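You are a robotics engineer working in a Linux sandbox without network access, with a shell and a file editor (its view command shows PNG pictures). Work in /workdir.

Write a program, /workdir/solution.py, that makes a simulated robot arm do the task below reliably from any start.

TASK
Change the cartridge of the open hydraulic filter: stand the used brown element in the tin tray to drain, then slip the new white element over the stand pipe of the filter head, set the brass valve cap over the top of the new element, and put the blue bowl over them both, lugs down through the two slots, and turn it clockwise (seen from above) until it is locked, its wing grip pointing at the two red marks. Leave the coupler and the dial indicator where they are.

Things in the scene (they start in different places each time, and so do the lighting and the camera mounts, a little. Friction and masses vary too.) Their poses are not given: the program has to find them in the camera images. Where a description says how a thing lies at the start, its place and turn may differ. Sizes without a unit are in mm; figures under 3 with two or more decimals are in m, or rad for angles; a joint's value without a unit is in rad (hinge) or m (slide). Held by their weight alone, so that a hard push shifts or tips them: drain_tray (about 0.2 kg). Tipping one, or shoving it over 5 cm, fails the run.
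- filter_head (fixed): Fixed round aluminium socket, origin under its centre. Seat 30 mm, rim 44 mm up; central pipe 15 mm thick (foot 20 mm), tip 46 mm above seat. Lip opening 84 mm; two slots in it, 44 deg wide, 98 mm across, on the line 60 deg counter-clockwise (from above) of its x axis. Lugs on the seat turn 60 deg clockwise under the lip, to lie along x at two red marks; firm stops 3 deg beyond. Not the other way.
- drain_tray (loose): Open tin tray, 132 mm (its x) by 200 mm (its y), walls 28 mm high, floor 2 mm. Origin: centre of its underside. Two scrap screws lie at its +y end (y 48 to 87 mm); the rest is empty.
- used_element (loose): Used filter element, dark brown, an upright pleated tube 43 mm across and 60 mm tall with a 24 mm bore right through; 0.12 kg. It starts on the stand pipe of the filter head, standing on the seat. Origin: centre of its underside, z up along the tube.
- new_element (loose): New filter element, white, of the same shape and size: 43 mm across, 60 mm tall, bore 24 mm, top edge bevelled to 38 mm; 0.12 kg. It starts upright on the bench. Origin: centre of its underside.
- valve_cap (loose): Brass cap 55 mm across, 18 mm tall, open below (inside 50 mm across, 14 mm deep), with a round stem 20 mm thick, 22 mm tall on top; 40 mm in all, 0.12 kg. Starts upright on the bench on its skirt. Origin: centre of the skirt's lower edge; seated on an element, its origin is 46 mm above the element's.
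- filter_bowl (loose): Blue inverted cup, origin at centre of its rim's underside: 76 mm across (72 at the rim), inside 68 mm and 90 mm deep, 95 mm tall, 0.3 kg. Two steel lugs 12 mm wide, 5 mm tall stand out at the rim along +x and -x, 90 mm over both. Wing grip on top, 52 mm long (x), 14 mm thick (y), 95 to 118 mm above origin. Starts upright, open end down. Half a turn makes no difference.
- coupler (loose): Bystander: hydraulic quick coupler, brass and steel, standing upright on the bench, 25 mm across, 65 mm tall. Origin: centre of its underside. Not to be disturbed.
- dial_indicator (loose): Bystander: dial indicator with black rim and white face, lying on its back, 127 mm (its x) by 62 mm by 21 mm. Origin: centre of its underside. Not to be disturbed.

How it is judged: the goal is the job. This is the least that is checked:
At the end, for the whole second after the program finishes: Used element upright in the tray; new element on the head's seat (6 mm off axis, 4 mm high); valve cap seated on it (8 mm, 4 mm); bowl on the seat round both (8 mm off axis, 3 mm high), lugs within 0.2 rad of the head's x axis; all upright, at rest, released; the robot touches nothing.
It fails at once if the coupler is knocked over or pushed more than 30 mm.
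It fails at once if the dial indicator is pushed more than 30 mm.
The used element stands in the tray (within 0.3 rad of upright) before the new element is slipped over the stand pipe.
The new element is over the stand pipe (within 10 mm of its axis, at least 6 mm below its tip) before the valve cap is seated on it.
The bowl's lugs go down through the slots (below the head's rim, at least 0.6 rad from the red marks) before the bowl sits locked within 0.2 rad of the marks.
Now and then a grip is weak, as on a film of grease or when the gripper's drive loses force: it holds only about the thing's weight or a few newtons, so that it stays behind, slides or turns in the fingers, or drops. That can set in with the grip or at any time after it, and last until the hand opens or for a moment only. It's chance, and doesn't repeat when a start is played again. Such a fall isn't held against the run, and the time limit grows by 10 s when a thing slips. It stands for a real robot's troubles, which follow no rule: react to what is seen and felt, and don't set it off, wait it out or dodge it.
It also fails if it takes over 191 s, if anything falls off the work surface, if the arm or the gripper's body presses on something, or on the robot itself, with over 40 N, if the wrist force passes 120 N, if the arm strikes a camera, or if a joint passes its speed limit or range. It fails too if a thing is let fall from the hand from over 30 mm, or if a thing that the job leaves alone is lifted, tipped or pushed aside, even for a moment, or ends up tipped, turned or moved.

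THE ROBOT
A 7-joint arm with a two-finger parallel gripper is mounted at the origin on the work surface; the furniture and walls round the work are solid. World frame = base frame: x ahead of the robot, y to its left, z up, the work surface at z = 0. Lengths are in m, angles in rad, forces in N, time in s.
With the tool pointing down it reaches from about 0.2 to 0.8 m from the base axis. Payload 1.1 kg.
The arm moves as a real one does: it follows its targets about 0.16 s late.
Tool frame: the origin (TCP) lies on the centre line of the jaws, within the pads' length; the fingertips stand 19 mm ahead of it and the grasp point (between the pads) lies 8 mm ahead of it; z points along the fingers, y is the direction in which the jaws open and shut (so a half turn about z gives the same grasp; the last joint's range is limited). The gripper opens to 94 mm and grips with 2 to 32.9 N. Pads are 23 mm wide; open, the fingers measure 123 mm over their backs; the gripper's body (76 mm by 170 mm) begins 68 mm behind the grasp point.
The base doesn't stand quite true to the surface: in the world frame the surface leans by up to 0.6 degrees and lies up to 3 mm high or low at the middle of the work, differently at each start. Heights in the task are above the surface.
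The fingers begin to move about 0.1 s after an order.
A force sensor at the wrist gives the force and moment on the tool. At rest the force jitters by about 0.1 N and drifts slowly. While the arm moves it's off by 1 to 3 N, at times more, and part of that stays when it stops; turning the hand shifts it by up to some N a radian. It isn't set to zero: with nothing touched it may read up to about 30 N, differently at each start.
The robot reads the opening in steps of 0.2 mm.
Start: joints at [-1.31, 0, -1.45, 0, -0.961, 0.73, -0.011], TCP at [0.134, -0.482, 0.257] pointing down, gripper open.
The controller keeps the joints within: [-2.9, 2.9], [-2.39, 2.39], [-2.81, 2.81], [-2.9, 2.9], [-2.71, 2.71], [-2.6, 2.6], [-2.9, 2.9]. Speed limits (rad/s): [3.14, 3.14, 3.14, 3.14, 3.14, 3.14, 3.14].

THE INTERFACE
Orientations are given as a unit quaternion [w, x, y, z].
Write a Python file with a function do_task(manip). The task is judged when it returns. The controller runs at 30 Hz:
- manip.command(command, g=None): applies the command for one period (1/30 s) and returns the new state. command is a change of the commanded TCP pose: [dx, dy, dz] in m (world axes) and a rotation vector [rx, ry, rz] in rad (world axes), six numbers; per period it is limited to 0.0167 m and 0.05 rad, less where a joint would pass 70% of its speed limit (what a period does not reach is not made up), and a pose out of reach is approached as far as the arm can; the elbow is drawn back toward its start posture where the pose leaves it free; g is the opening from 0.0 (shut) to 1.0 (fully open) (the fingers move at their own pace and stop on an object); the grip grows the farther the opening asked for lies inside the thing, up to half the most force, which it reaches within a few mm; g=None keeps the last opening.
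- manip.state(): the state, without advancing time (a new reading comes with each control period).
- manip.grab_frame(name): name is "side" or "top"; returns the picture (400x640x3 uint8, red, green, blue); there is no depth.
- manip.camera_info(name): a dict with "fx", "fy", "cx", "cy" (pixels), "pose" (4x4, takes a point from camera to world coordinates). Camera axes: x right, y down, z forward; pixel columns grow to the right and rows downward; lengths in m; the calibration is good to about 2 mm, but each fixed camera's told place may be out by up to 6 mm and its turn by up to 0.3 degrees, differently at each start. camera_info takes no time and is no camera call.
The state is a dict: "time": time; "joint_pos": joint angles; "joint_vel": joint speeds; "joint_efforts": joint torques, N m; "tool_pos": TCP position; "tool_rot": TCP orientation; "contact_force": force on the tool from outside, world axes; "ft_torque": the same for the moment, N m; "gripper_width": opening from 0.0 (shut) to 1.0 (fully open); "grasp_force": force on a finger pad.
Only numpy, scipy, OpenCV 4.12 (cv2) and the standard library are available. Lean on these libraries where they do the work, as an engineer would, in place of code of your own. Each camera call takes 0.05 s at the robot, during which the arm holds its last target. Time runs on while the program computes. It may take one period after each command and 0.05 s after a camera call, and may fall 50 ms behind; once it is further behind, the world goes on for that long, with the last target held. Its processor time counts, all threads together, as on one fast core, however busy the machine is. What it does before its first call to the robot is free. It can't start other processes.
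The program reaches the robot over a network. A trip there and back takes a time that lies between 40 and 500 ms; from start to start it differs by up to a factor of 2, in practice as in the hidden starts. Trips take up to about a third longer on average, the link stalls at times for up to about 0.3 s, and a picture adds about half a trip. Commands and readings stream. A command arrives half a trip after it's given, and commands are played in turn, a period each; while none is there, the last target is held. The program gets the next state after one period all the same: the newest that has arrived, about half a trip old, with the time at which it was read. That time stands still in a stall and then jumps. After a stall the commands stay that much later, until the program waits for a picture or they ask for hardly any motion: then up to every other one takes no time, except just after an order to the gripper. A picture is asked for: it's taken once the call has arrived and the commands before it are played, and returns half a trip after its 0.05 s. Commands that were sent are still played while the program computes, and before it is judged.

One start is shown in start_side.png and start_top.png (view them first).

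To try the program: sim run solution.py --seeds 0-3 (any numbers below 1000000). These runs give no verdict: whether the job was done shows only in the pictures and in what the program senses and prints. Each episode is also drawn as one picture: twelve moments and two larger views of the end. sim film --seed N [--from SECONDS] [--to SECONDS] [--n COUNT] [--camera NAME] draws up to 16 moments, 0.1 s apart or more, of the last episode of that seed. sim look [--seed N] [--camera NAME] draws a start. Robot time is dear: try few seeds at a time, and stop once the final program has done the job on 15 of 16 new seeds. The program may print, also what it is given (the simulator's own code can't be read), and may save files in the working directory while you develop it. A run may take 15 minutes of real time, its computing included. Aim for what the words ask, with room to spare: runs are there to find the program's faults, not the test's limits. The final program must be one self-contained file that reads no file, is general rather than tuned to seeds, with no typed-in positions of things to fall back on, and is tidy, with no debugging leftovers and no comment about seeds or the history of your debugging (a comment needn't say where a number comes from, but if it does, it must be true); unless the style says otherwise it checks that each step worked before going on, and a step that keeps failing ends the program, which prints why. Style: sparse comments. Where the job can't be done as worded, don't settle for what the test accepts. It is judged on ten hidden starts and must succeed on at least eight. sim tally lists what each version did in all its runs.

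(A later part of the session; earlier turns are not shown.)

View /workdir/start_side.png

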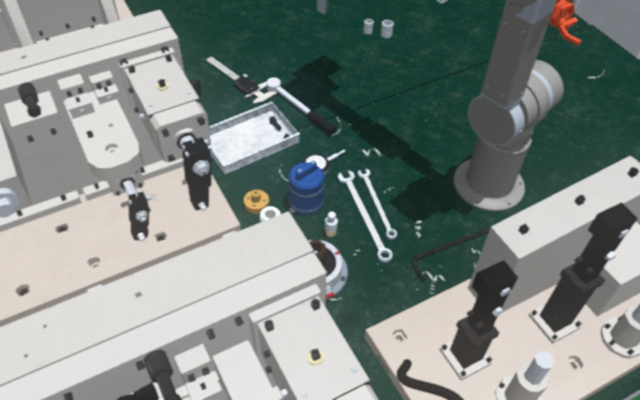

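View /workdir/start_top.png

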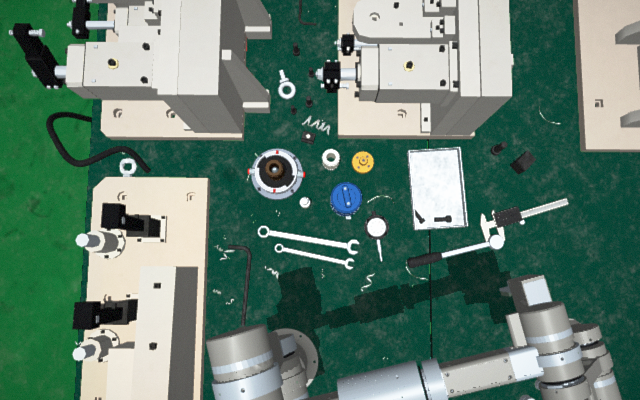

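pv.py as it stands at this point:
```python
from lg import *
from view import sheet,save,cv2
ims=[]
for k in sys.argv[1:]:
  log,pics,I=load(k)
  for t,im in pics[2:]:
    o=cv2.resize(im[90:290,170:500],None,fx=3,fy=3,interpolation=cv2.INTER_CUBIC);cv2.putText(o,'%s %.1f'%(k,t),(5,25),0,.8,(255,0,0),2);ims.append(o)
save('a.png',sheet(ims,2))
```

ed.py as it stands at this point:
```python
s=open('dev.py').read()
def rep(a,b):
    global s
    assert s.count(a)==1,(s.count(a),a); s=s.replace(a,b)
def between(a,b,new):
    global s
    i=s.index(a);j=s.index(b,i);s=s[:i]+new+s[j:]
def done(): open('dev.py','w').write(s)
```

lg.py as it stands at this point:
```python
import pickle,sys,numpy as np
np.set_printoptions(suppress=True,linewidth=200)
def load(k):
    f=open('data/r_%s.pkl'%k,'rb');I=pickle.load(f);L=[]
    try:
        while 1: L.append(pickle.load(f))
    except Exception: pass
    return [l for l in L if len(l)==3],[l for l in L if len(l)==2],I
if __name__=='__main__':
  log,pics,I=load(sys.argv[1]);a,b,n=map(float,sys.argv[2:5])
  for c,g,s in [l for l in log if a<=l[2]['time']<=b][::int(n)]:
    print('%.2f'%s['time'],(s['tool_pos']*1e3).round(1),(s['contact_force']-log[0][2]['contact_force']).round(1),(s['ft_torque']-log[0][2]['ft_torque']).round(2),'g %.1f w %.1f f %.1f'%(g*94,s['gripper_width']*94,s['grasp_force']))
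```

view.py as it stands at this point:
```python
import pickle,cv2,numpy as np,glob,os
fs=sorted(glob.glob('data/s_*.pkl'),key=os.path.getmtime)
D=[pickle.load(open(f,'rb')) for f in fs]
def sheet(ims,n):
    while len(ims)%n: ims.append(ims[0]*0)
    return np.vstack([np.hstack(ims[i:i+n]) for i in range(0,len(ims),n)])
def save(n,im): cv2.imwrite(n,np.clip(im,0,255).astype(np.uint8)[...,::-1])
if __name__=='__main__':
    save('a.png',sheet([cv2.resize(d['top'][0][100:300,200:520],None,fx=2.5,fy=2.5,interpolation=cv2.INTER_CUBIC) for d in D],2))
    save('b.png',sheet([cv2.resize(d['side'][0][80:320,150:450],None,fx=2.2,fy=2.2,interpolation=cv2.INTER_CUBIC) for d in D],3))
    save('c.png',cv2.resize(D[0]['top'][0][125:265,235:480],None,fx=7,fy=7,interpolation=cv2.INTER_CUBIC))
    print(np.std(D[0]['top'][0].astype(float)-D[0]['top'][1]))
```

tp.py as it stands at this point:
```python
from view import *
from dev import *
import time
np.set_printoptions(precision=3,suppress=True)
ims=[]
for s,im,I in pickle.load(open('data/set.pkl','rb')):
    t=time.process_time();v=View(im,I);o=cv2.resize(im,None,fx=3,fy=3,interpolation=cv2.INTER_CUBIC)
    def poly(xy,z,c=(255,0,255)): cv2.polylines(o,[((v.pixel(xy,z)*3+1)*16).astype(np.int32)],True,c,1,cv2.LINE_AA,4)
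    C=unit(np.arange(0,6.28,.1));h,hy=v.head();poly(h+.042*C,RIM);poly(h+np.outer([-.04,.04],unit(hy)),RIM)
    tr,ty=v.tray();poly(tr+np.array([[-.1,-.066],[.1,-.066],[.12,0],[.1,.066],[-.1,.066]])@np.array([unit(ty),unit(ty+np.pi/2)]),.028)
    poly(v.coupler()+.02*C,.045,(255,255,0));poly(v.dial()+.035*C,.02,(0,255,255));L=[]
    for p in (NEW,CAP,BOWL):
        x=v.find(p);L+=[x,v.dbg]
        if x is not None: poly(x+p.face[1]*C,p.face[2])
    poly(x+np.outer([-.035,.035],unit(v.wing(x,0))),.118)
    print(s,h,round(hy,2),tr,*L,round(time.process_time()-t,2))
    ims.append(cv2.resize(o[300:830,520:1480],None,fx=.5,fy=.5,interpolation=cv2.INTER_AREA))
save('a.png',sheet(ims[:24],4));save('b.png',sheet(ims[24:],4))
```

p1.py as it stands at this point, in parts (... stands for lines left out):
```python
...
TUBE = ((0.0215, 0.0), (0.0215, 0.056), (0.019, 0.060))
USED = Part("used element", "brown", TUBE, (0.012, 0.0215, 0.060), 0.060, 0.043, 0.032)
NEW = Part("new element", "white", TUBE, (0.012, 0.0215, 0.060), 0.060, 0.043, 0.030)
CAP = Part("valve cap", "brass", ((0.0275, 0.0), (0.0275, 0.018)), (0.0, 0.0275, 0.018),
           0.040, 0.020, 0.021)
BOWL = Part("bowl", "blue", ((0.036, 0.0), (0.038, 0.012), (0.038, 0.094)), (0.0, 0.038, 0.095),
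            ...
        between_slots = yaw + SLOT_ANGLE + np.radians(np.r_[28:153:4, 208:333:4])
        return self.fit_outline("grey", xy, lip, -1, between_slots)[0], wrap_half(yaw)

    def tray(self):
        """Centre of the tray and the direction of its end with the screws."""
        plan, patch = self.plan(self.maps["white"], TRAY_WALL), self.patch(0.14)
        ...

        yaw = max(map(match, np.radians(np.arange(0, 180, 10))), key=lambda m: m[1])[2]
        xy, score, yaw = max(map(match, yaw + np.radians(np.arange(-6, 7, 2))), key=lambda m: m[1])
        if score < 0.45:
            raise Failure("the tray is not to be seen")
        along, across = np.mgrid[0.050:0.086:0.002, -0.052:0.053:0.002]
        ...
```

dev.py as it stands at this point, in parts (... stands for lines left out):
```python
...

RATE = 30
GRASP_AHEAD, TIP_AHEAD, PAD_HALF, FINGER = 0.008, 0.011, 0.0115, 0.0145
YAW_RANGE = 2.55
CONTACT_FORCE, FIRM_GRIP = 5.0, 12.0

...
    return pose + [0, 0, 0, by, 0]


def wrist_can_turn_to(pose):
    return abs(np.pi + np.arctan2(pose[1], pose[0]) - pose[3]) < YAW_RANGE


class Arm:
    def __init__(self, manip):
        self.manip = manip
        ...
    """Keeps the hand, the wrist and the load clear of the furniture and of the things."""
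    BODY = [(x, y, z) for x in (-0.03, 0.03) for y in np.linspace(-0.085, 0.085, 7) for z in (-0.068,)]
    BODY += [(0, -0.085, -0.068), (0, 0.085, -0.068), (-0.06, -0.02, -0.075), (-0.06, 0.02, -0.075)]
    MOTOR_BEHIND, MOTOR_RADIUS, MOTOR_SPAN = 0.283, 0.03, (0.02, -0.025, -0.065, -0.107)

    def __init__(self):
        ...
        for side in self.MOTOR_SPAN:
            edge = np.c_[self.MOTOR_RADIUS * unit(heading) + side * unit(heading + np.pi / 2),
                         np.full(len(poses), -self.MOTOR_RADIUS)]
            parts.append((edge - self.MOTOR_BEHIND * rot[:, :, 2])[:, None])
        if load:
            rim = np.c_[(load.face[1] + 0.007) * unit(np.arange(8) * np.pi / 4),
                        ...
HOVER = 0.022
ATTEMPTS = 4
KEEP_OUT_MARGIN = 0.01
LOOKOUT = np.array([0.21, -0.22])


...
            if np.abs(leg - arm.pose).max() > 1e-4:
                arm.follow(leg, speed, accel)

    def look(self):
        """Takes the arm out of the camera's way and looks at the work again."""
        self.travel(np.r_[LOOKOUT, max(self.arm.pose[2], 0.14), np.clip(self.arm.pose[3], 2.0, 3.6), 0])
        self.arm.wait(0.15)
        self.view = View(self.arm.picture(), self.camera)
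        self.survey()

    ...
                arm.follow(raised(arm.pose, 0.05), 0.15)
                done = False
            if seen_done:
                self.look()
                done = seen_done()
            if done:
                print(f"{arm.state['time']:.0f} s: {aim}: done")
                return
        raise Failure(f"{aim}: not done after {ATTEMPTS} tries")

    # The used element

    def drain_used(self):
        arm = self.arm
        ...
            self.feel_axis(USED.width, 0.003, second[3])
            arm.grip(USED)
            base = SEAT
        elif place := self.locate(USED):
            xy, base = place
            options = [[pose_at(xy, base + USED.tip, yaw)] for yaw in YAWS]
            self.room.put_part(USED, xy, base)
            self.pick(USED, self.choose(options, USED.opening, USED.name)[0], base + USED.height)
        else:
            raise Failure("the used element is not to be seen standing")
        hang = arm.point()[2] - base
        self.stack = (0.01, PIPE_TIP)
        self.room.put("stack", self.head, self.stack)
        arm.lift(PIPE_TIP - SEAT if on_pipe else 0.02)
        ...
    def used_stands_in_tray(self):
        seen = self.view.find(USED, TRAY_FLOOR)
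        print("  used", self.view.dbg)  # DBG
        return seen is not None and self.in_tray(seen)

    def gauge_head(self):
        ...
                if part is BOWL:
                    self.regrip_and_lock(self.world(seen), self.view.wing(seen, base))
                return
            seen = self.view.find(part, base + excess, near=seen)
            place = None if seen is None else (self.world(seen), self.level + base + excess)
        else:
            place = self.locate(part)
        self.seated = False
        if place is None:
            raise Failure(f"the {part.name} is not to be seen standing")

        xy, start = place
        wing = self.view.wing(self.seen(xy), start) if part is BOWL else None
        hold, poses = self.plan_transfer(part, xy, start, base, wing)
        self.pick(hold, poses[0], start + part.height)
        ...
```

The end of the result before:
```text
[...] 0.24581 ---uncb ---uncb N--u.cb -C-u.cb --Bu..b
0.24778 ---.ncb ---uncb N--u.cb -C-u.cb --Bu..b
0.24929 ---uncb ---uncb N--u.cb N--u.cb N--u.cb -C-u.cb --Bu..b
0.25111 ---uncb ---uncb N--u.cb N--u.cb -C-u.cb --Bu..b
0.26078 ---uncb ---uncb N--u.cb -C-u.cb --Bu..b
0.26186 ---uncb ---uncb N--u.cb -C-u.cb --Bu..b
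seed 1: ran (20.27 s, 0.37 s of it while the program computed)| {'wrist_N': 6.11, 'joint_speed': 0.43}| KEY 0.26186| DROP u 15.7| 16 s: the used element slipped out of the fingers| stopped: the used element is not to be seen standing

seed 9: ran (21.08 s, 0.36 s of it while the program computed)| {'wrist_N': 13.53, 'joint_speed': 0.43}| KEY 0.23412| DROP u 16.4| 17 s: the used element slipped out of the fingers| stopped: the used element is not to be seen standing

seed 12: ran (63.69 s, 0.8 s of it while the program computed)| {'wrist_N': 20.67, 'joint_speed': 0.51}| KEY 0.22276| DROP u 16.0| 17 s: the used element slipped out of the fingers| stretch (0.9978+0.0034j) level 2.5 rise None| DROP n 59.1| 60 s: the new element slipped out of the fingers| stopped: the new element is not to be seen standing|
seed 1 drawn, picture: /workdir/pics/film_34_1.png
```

```bash
cd /workdir; sed -i 's/pics\[2:\]/pics[3:]/' pv.py; python3 pv.py 0.26186 0.23412 0.22276
```

View /workdir/a.png

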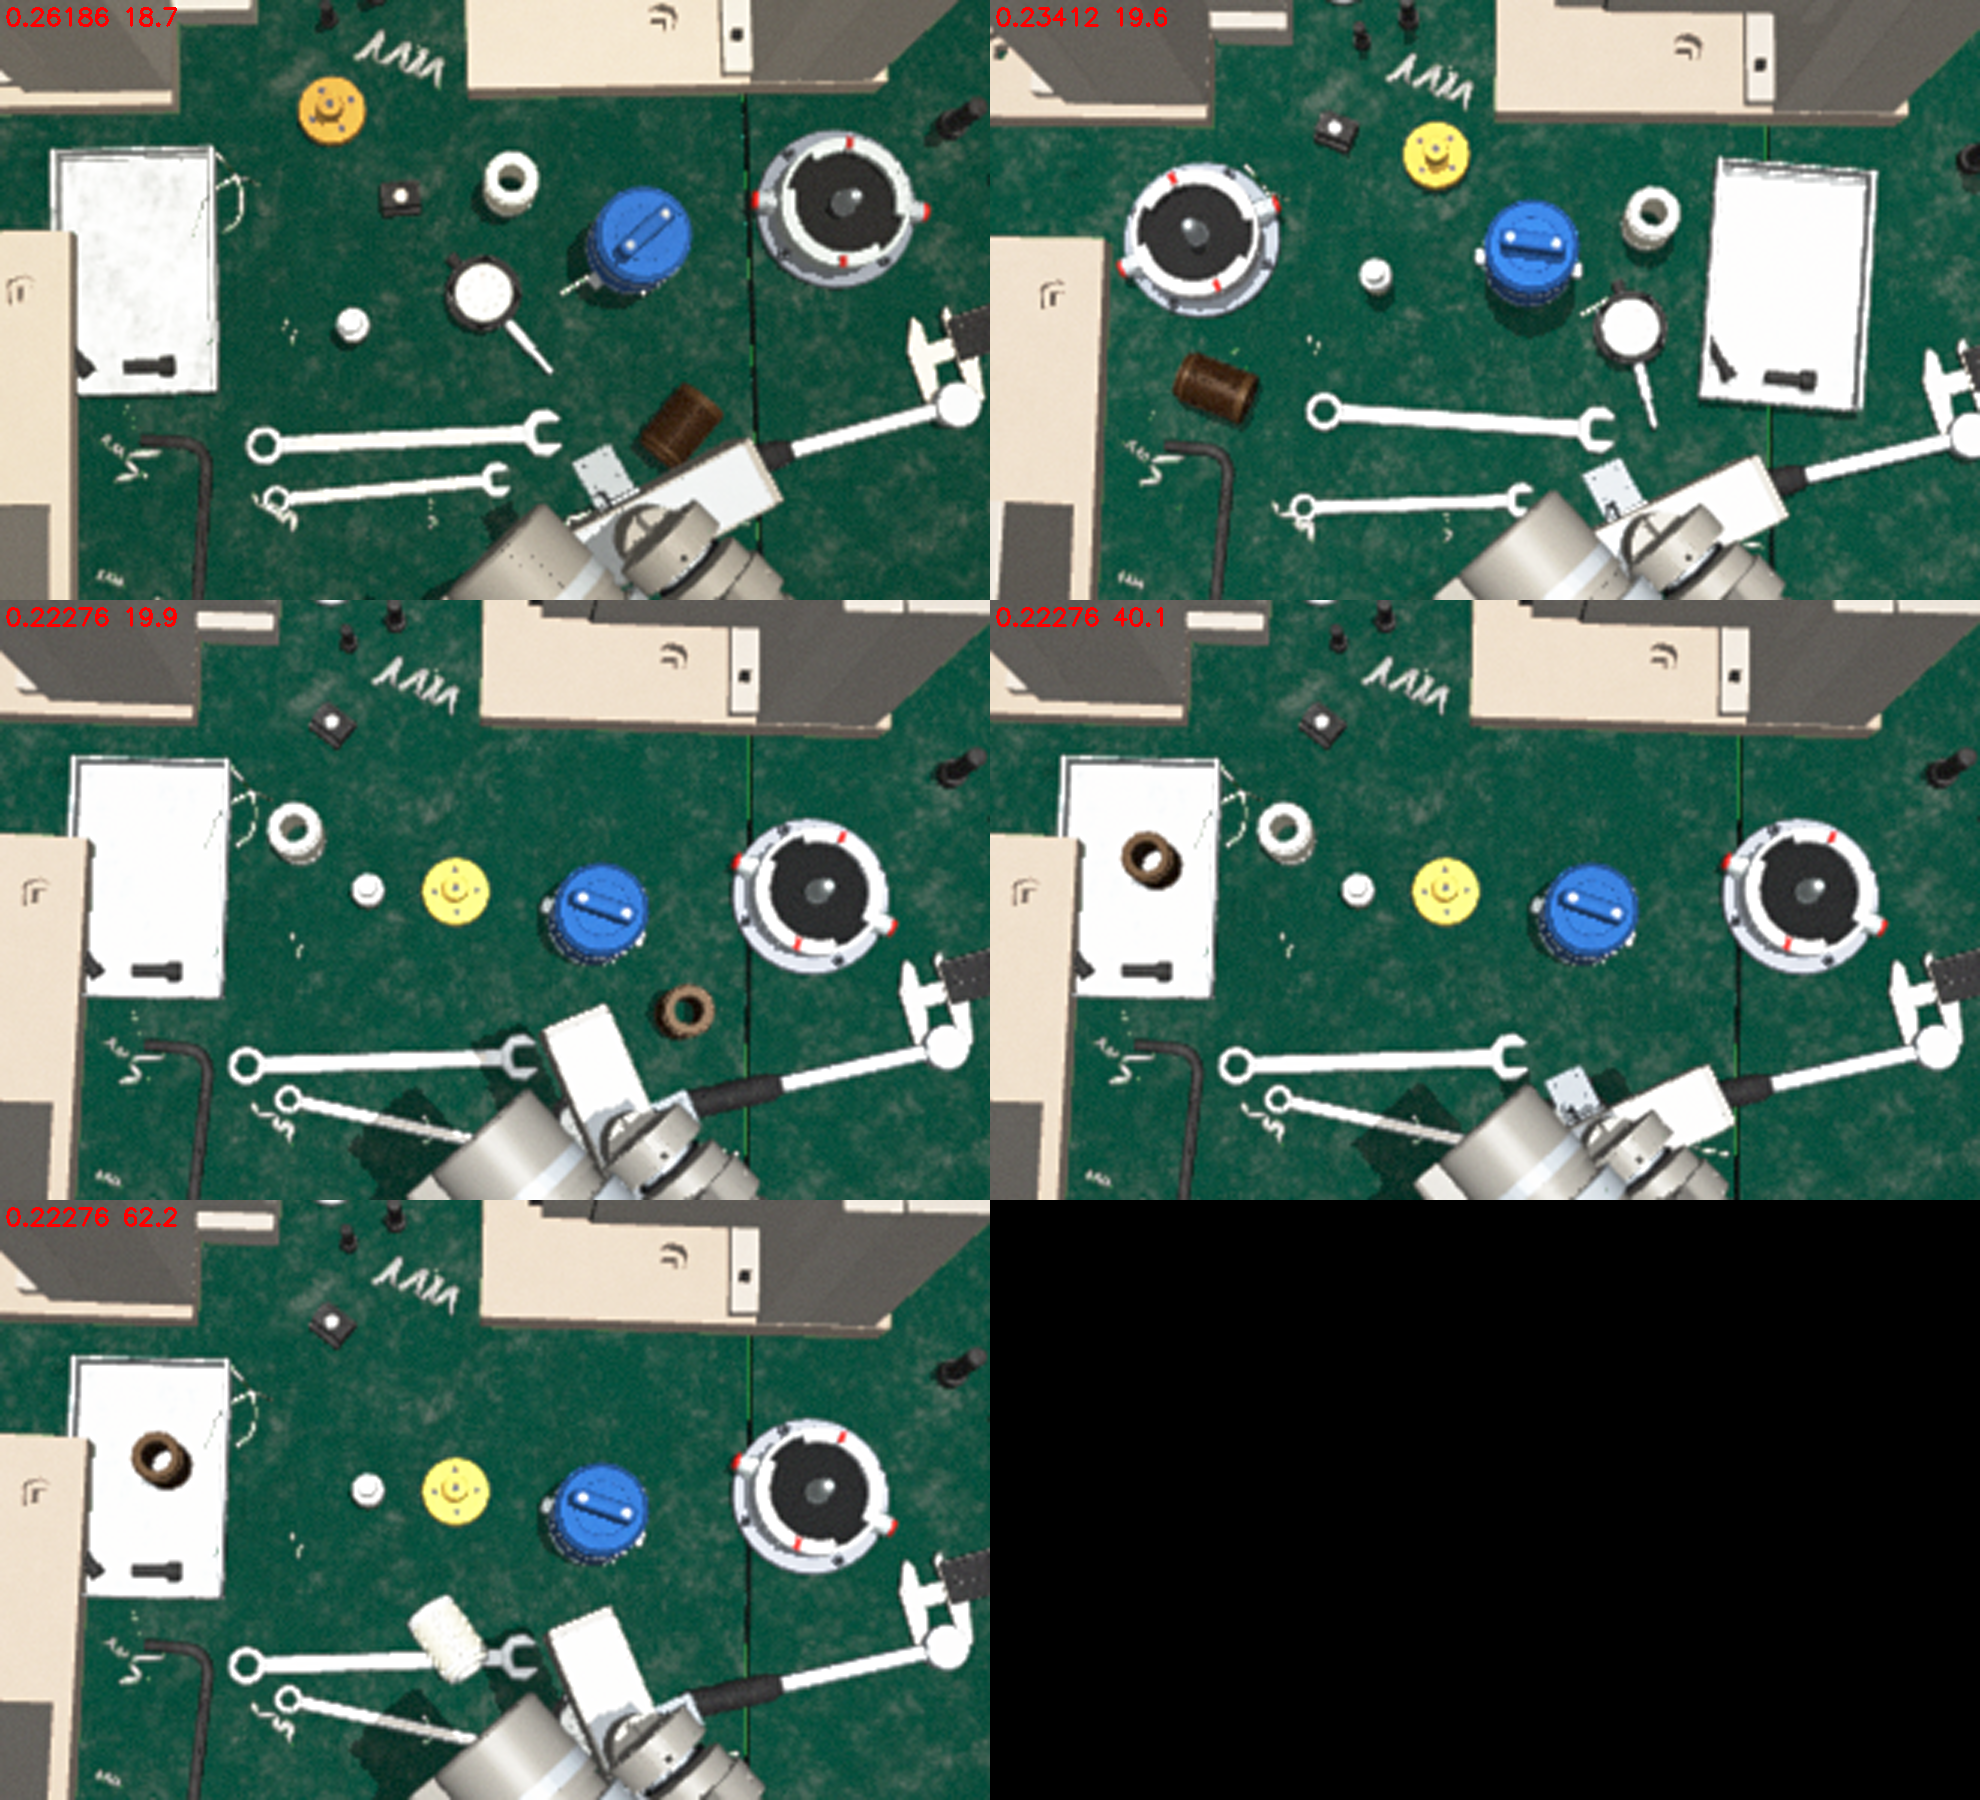

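```bash
cd /workdir; python3 - <<'E'
from ed import *
between('TUBE = (','CAP = Part','''USED = Part("used element", "brown", ((0.0215, 0.0), (0.0215, 0.060)), (0.012, 0.0215, 0.060),
            0.060, 0.043, 0.035)
NEW = replace(USED, name="new element", colour="white", tip=0.030,
              outline=((0.0215, 0.0), (0.0215, 0.056), (0.019, 0.060)))
''')
between('    def tray(self):','        if score < 0.45:','''    def find_box(self, plan, half_length, half_width):
        """Centre, score and direction of the best filled rectangle in a plan view."""
        patch = self.patch(np.hypot(half_length + 0.012, half_width + 0.012))

        def match(yaw):
            outside = np.maximum(np.abs(patch @ unit(yaw)) - half_length,
                                 np.abs(patch @ unit(yaw + np.pi / 2)) - half_width)
            zones = [(outside < 0, 0.6), (np.abs(outside + 0.005) < 0.005, 0.4),
                     (np.abs(outside - 0.006) < 0.005, -0.8)]
            return (*self.best_match(plan, zones), yaw)

        yaw = max(map(match, np.radians(np.arange(0, 180, 10))), key=lambda m: m[1])[2]
        return max(map(match, yaw + np.radians(np.arange(-6, 7, 2))), key=lambda m: m[1])

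    def tray(self):
        """Centre of the tray and the direction of its end with the screws."""
        plan = np.minimum(2 * self.plan(self.maps["white"], TRAY_WALL), 1)
        xy, score, yaw = self.find_box(np.where(self.on_bench, plan, np.float32(0.4)), 0.100, 0.066)
''')
rep('''    def wing(''','''    def find_lying(self, element):
        """Centre of an element on its side and the direction of its more bevelled end, or None."""
        radius, half = element.width / 2, element.height / 2
        plan = self.plan(self.maps[element.colour], radius)
        xy, score, yaw = self.find_box(np.where(self.on_bench, plan, np.float32(0.4)), half, radius)
        bore = xy + 0.005 * unit(np.arange(6))
        if score < 0.65 or self.sample(element.colour, bore, radius).mean() < 0.8:
            return None
        steps = np.arange(-0.036, 0.0361, 0.0005)
        frame = unit(yaw + np.array([0, np.pi / 2]))
        points = xy + np.stack(np.meshgrid(steps, steps, indexing="ij"), axis=-1) @ frame
        local = self.sample(element.colour, points, radius)
        middle = np.average(steps, weights=local[:, np.abs(steps) < 0.012].min(1) + 1e-6)
        ahead, behind = (local[np.abs(steps - middle - end * (half - 0.002)) < 0.002]
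                         [:, np.abs(steps) < radius + 0.004].mean() for end in (1, -1))
        self.dbg = (score, ahead, behind)  # DBG
        return xy + middle * frame[0], yaw if ahead < behind else yaw + np.pi

    def wing(''')
rep('LOOKOUT = np.array([0.21, -0.22])','NEAR_LOOKOUT, FAR_LOOKOUT = (0.21, -0.22), (0.13, -0.45)')
between('    def look(self):','        self.arm.wait(0.15)\n        self.view','''    def look(self, lookout):
        """Takes the arm out of the camera's way and looks at the work again."""
        self.travel(np.r_[lookout, max(self.arm.pose[2], 0.14), np.clip(self.arm.pose[3], 2.0, 3.6), 0])
''')
rep('                self.look()\n','                self.look(NEAR_LOOKOUT if done else FAR_LOOKOUT)\n')
rep('''    # The used element
''','''    def stand_up(self, element, seen, heading):
        """Rights a toppled element with a quarter turn of the hand about the jaw axis."""
        arm, xy = self.arm, self.world(seen) + 0.005 * unit(heading)
        floor = self.surface(xy) + TRAY_FLOOR * self.in_tray(seen)
        options = []
        for k, lean, turn in product(range(-2, 3), (0.45, 0.8), np.arange(-3, 3.1, 0.5)):
            yaw, side = heading + k * np.pi, (-1) ** k
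            poses = [pose_at(xy, floor + 0.006, yaw, side * lean),
                     np.r_[xy, floor + element.height / 2 + 0.005, yaw + turn, side * (lean - np.pi / 2)]]
            if all(map(wrist_can_lean_to, poses)):
                options.append(poses)
        if not options:
            raise Failure(f"the toppled {element.name} lies where the hand cannot right it")
        lying, standing = self.choose(options, element.opening, element.name)
        arm.opening = element.opening
        self.travel(np.r_[xy, 0.1, lying[3], 0])
        arm.follow(np.r_[xy, 0.08, lying[3:]], turn_rate=0.7)
        arm.follow(lying, 0.08)
        arm.grip(element)
        arm.lift(0.035)
        arm.follow(np.r_[arm.pose[:3], standing[3:]], turn_rate=0.7)
        arm.touch_down(standing[2] - 0.01, standing[2] + 0.008)
        arm.release(element.opening)
        self.withdraw(floor + element.height)
        arm.follow(np.r_[arm.pose[:4], 0], turn_rate=0.7)
        self.room.put_part(element, xy, floor)

    def recover(self, part):
        """Where the part stands off the head, after righting it if it has toppled."""
        if part in (USED, NEW) and part.name not in self.last_seen:
            if lying := self.view.find_lying(part):
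                print(f"{self.arm.state['time']:.0f} s: the {part.name} has toppled")
                self.stand_up(part, *lying)
                self.look(FAR_LOOKOUT)
        if place := self.locate(part):
            return place
        raise Failure(f"the {part.name} is not to be seen standing")

    # The used element
''')
rep('''class Arm:''','''def wrist_can_lean_to(pose):
    """Whether a strongly leaning hand keeps the wrist off the base and its last joint in range."""
    wrist = pose[:2] + WRIST_BEHIND * np.sin(pose[4]) * unit(pose[3])
    return np.linalg.norm(wrist) > 0.24 and wrist_can_turn_to(pose, 1.9)


class Arm:''')
rep('def wrist_can_turn_to(pose):','def wrist_can_turn_to(pose, limit=2.55):');rep('< YAW_RANGE','< limit');rep('YAW_RANGE = 2.55','WRIST_BEHIND = 0.283')
rep('MOTOR_BEHIND, MOTOR_RADIUS, MOTOR_SPAN = 0.283, ','MOTOR_RADIUS, MOTOR_SPAN = ');rep('self.MOTOR_BEHIND','WRIST_BEHIND')
rep('''        elif place := self.locate(USED):
            xy, base = place
''','''        else:
            xy, base = self.recover(USED)
''')
rep('''        else:
            raise Failure("the used element is not to be seen standing")
''','')
between('            seen = self.view.find(part, base + excess','        wing = self.view.wing(self.seen','''            seen = self.view.find(part, base + excess, near=seen)
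            if seen is None:
                raise Failure(f"the {part.name} sits askew on the head")
            xy, start = self.world(seen), self.level + base + excess
        else:
            self.seated = False
            xy, start = self.recover(part)

''')
rep('return seen is not None and self.in_tray(seen)','return seen is not None and self.in_tray(seen) and not self.view.find_lying(USED)')
done()
E
cat > chk2.py <<'E'
import glob
from lg import load
from view import save,sheet
from dev import *
ims=[]
for f in sorted(glob.glob('data/r_*')):
    log,pics,I=load(f[7:-4])
    for t,im in pics[2:]:
        v=View(im,I)
        for p in (USED,NEW):
            if r:=v.find_lying(p):
                print(f,t,p.name,r,v.dbg,v.find(p));u=v.pixel(r[0],.0215).astype(int)
                o=cv2.resize(im[u[1]-25:u[1]+25,u[0]-25:u[0]+25],None,fx=8,fy=8,interpolation=cv2.INTER_CUBIC)
                cv2.circle(o,tuple(((v.pixel(r[0]+.025*unit(r[1]),.0215)-u+25.5)*8).astype(int)),5,(255,0,0),-1);ims.append(o)
save('a.png',sheet(ims,4))
E
python3 chk2.py; python3 tp.py | cut -c1-42 | awk '{$1=$1};1' | sed 's/\[[^]]*\] [^ ]* //' | paste - - - - - -
```

View /workdir/a.png

```text
data/r_0.20817.pkl 0.8417 new element (array([ 0.326     , -0.27401796]), np.float64(4.71238898038469)) (0.6582285165786743, np.float32(0.12050066), np.float32(0.11887436)) [ 0.59231504 -0.05817057]
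data/r_0.20817.pkl 29.4 new element (array([ 0.326     , -0.27400156]), np.float64(4.71238898038469)) (0.6612220406532288, np.float32(0.098263405), np.float32(0.09367621)) [ 0.59241448 -0.05819916]
data/r_0.21031.pkl 29.8 new element (array([ 0.306     , -0.22754088]), np.float64(1.5707963267948966)) (0.6577142477035522, np.float32(0.47302207), np.float32(0.51758677)) [ 0.4906292  -0.21314991]
data/r_0.22076.pkl 59.5083 new element (array([ 0.236     , -0.30152383]), np.float64(1.5707963267948966)) (0.6582756638526917, np.float32(0.5893223), np.float32(0.70932084)) None
data/r_0.22276.pkl 1.1 new element (array([ 0.222     , -0.21740275]), np.float64(1.5707963267948966)) (0.6546882390975952, np.float32(0.111347735), np.float32(0.1433811)) [0.45873283 0.02953907]
data/r_0.22276.pkl 19.8833 new element (array([ 0.29216211, -0.2143641 ]), np.float64(1.9896753472735358)) (0.749794065952301, np.float32(0.6886157), np.float32(0.77611005)) [0.4587547  0.02959195]
data/r_0.22276.pkl 40.1083 new element (array([ 0.24195322, -0.31802282]), np.float64(3.595378259108319)) (0.6848375797271729, np.float32(0.47744015), np.float32(0.43860334)) [0.4587403  0.02953351]
data/r_0.22276.pkl 62.1583 new element (array([ 0.29056193, -0.10104482]), np.float64(0.6283185307179586)) (0.7754021286964417, np.float32(0.8241348), np.float32(0.83734715)) None
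data/r_0.22751.pkl 30.2 new element (array([ 0.29982799, -0.23331011]), np.float64(1.8151424220741028)) (0.6935113668441772, np.float32(0.5703797), np.float32(0.7182109)) [ 0.48642977 -0.13186319]
data/r_0.22751.pkl 56.35 new element (array([ 0.29014683, -0.27978232]), np.float64(0.9773843811168245)) (0.6833987832069397, np.float32(0.4096958), np.float32(0.46573934)) [ 0.44205162 -0.01544449]
data/r_0.22751.pkl 68.875 new element (array([ 0.29236898, -0.2814095 ]), np.float64(1.012290966156711)) (0.6933469176292419, np.float32(0.45378727), np.float32(0.5274525)) None
data/r_0.22751.pkl 88.7 new element (array([ 0.29613746, -0.28374148]), np.float64(4.223696789826278)) (0.7088600397109985, np.float32(0.6626341), np.float32(0.6343234)) None
data/r_0.23034.pkl 49.7833 new element (array([ 0.242     , -0.31857435]), np.float64(1.5707963267948966)) (0.6919981241226196, np.float32(0.62241715), np.float32(0.7117378)) [ 0.40919481 -0.16094205]
data/r_0.23034.pkl 65.5083 new element (array([ 0.242     , -0.30349074]), np.float64(1.5707963267948966)) (0.6907172799110413, np.float32(0.62576735), np.float32(0.76414734)) [0.44362075 0.08117845]
data/r_0.23034.pkl 78.025 new element (array([ 0.238     , -0.30987327]), np.float64(1.5707963267948966)) (0.6746165752410889, np.float32(0.6517244), np.float32(0.7734593)) None
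data/r_0.23034.pkl 98.4167 new element (array([ 0.29975981, -0.26696335]), np.float64(1.3264502315156903)) (0.7157431840896606, np.float32(0.63013256), np.float32(0.6599926)) None
data/r_0.23090.pkl 55.4917 new element (array([ 0.29412614, -0.28576276]), np.float64(4.223696789826278)) (0.7092777490615845, np.float32(0.47070146), np.float32(0.4641322)) [0.48732498 0.03851079]
data/r_0.23090.pkl 68.6833 new element (array([ 0.27668192, -0.30938599]), np.float64(0.7330382858376184)) (0.7153721451759338, np.float32(0.5039881), np.float32(0.55497557)) None
data/r_0.23090.pkl 89.35 new element (array([ 0.28569767, -0.31038696]), np.float64(0.9075712110370514)) (0.7082374095916748, np.float32(0.62406176), np.float32(0.7661238)) None
data/r_0.23412.pkl 0.9583 new element (array([ 0.39      , -0.23729804]), np.float64(4.71238898038469)) (0.6578256487846375, np.float32(0.23400116), np.float32(0.12017526)) [ 0.47932442 -0.2525394 ]
data/r_0.23412.pkl 19.6 used element (array([0.33620061, 0.10849652]), np.float64(1.186823891356144)) (0.8439846038818359, np.float32(0.6287071), np.float32(0.6997555)) None
data/r_0.23412.pkl 19.6 new element (array([ 0.2495334 , -0.33422758]), np.float64(3.595378259108319)) (0.7150611877441406, np.float32(0.7186053), np.float32(0.6891236)) [ 0.47938994 -0.2525656 ]
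data/r_0.23851.pkl 56.5667 new element (array([ 0.29595011, -0.29612347]), np.float64(1.186823891356144)) (0.6859397292137146, np.float32(0.4222811), np.float32(0.48198247)) None
data/r_0.23851.pkl 70.75 new element (array([ 0.30206967, -0.28372058]), np.float64(1.3264502315156903)) (0.7001680731773376, np.float32(0.4675809), np.float32(0.51132643)) None
data/r_0.24489.pkl 29.5583 new element (array([ 0.29775739, -0.23302696]), np.float64(1.8151424220741028)) (0.6710778474807739, np.float32(0.38466457), np.float32(0.5045561)) [ 0.55608793 -0.00368946]
data/r_0.24564.pkl 0.8 new element (array([ 0.37      , -0.25956101]), np.float64(4.71238898038469)) (0.6509057879447937, np.float32(0.1219148), np.float32(0.118494764)) [ 0.40673525 -0.14771489]
data/r_0.24564.pkl 15.6167 new element (array([ 0.27584376, -0.32217352]), np.float64(3.979350694547071)) (0.7100518345832825, np.float32(0.49336684), np.float32(0.41780967)) [ 0.40677131 -0.14771898]
data/r_0.24564.pkl 41.5667 new element (array([ 0.2918396 , -0.27039699]), np.float64(1.186823891356144)) (0.692425012588501, np.float32(0.38464886), np.float32(0.51348954)) [ 0.40674471 -0.14771829]
data/r_0.24564.pkl 68.7667 new element (array([ 0.25743967, -0.33627329]), np.float64(0.45378560551852565)) (0.7109538316726685, np.float32(0.44144222), np.float32(0.49970257)) None
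data/r_0.24564.pkl 80.8667 new element (array([ 0.25732195, -0.33836053]), np.float64(0.48869219055841223)) (0.713036060333252, np.float32(0.43342105), np.float32(0.53942937)) None
data/r_0.24564.pkl 98.375 new element (array([ 0.29586166, -0.30234241]), np.float64(1.186823891356144)) (0.7178366780281067, np.float32(0.5988245), np.float32(0.70480406)) None
data/r_0.24778.pkl 93.175 new element (array([ 0.24271696, -0.31879033]), np.float64(0.41887902047863906)) (0.6585645079612732, np.float32(0.049112197), np.float32(0.6192048)) None
data/r_0.24929.pkl 71.3 new element (array([ 0.296     , -0.27465081]), np.float64(4.71238898038469)) (0.6842995285987854, np.float32(0.5847419), np.float32(0.41284204)) None
data/r_0.24929.pkl 78.75 new element (array([ 0.27258278, -0.18957398]), np.float64(3.979350694547071)) (0.6888694167137146, np.float32(0.96132755), np.float32(0.79624474)) None
data/r_0.24929.pkl 92.7 new element (array([ 0.27044261, -0.20372966]), np.float64(3.979350694547071)) (0.6828100085258484, np.float32(0.9766741), np.float32(0.83567524)) None
data/r_0.24929.pkl 108.075 new element (array([ 0.29199208, -0.2960196 ]), np.float64(1.186823891356144)) (0.6987835168838501, np.float32(0.5728471), np.float32(0.6570056)) None
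data/r_0.25111.pkl 29.2083 new element (array([ 0.28337264, -0.27728628]), np.float64(1.117010721276371)) (0.6666343808174133, np.float32(0.38240436), np.float32(0.52190614)) [ 0.49440065 -0.08237131]
data/r_0.25111.pkl 58.7917 new element (array([ 0.24780391, -0.34007923]), np.float64(3.5255650890285457)) (0.6974986791610718, np.float32(0.4250718), np.float32(0.36964253)) None
data/r_0.25111.pkl 81.5167 new element (array([ 0.24247269, -0.344     ]), np.float64(0.0)) (0.6605395078659058, np.float32(0.21373573), np.float32(0.38493085)) None
data/r_0.25111.pkl 98.5583 new element (array([ 0.23562556, -0.3555947 ]), np.float64(0.24434609527920612)) (0.6813913583755493, np.float32(0.2551341), np.float32(0.67676634)) None
data/r_0.26078.pkl 0.8083 new element (array([ 0.298     , -0.22129794]), np.float64(1.5707963267948966)) (0.6588598489761353, np.float32(0.13102347), np.float32(0.16669962)) [ 0.55092788 -0.03714905]
data/r_0.26078.pkl 28.3 new element (array([0.47734506, 0.148     ]), np.float64(0.0)) (0.655975878238678, np.float32(0.6936901), np.float32(0.8506115)) [ 0.55096576 -0.03711135]
data/r_0.26078.pkl 56.15 new element (array([0.47730984, 0.148     ]), np.float64(0.0)) (0.6564052700996399, np.float32(0.6955378), np.float32(0.8459042)) None
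data/r_0.26078.pkl 67.7083 new element (array([0.47737697, 0.148     ]), np.float64(0.0)) (0.6556301712989807, np.float32(0.6962032), np.float32(0.8460212)) None
data/r_0.26078.pkl 83.625 new element (array([0.47736144, 0.148     ]), np.float64(0.0)) (0.6544708013534546, np.float32(0.69911045), np.float32(0.8488998)) None
data/r_0.26186.pkl 18.725 used element (array([ 0.27790243, -0.28591813]), np.float64(2.443460952792061)) (0.8348316550254822, np.float32(0.625198), np.float32(0.7423208)) None
data/r_0.26186.pkl 18.725 new element (array([ 0.23239863, -0.33380558]), np.float64(0.45378560551852565)) (0.7220025062561035, np.float32(0.65534425), np.float32(0.6966814)) [ 0.47819354 -0.15126507]
0 [0.414 0.154] [ 0.	1 [0.434 0.088] [ 0.	2 [0.43 0.152] [ 0.4	3 [0.418 0.074] [ 0.	4 [0.41 0.19] [ 0.55	5 [ 0.416 -0.376] [
6 [ 0.414 -0.388] [ 0.	7 [0.422 0.078] [ 0.4	8 [ 0.424 -0.346] [ 0.	9 [ 0.416 -0.37 ] [ 0.4	10 [0.418 0.132] [0.4	11 [ 0.432 -0.338] [ 0
12 [0.418 0.146] [0.	13 [0.418 0.096] [ 0.	14 [ 0.424 -0.386] [ 0.	15 [ 0.402 -0.35 ] [ 0	16 [0.418 0.11 ] [ 0	17 [ 0.43 -0.38] [ 0.39
18 [ 0.408 -0.374] [ 0.	19 [ 0.43 -0.386] [ 0.4	20 [ 0.426 -0.378] [ 0.	21 [ 0.434 -0.384] [ 0	22 [ 0.416 -0.388] [ 0.	23 [0.42 0.114] [ 0
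24 [0.43 0.18] [ 0.4	25 [0.418 0.072] [ 0.	26 [ 0.42 -0.366] [ 0	27 [0.426 0.096] [ 0.	28 [0.42 0.096] [ 0.	29 [0.416 0.142] [0.
30 [0.418 0.156] [ 0	31 [0.424 0.148] [ 0	32 [ 0.432 -0.39 ] [ 0.	33 [0.422 0.18 ] [ 0.	34 [ 0.408 -0.362] [ 0.	35 [ 0.414 -0.368] [ 0.4
36 [0.414 0.12 ] [ 0.	37 [0.424 0.078] [ 0	38 [ 0.424 -0.39 ] [ 0	39 [ 0.422 -0.376] [ 0	40 [ 0.426 -0.382] [ 0	41 [ 0.406 -0.374] [ 0.3
42 [0.418 0.082] [ 0.	43 [0.416 0.18 ] [ 0	44 [0.418 0.188] [ 0	45 [ 0.406 -0.332] [ 0.	46 [0.43 0.15] [ 0.47	47 [0.424 0.05 ] [ 0.
```

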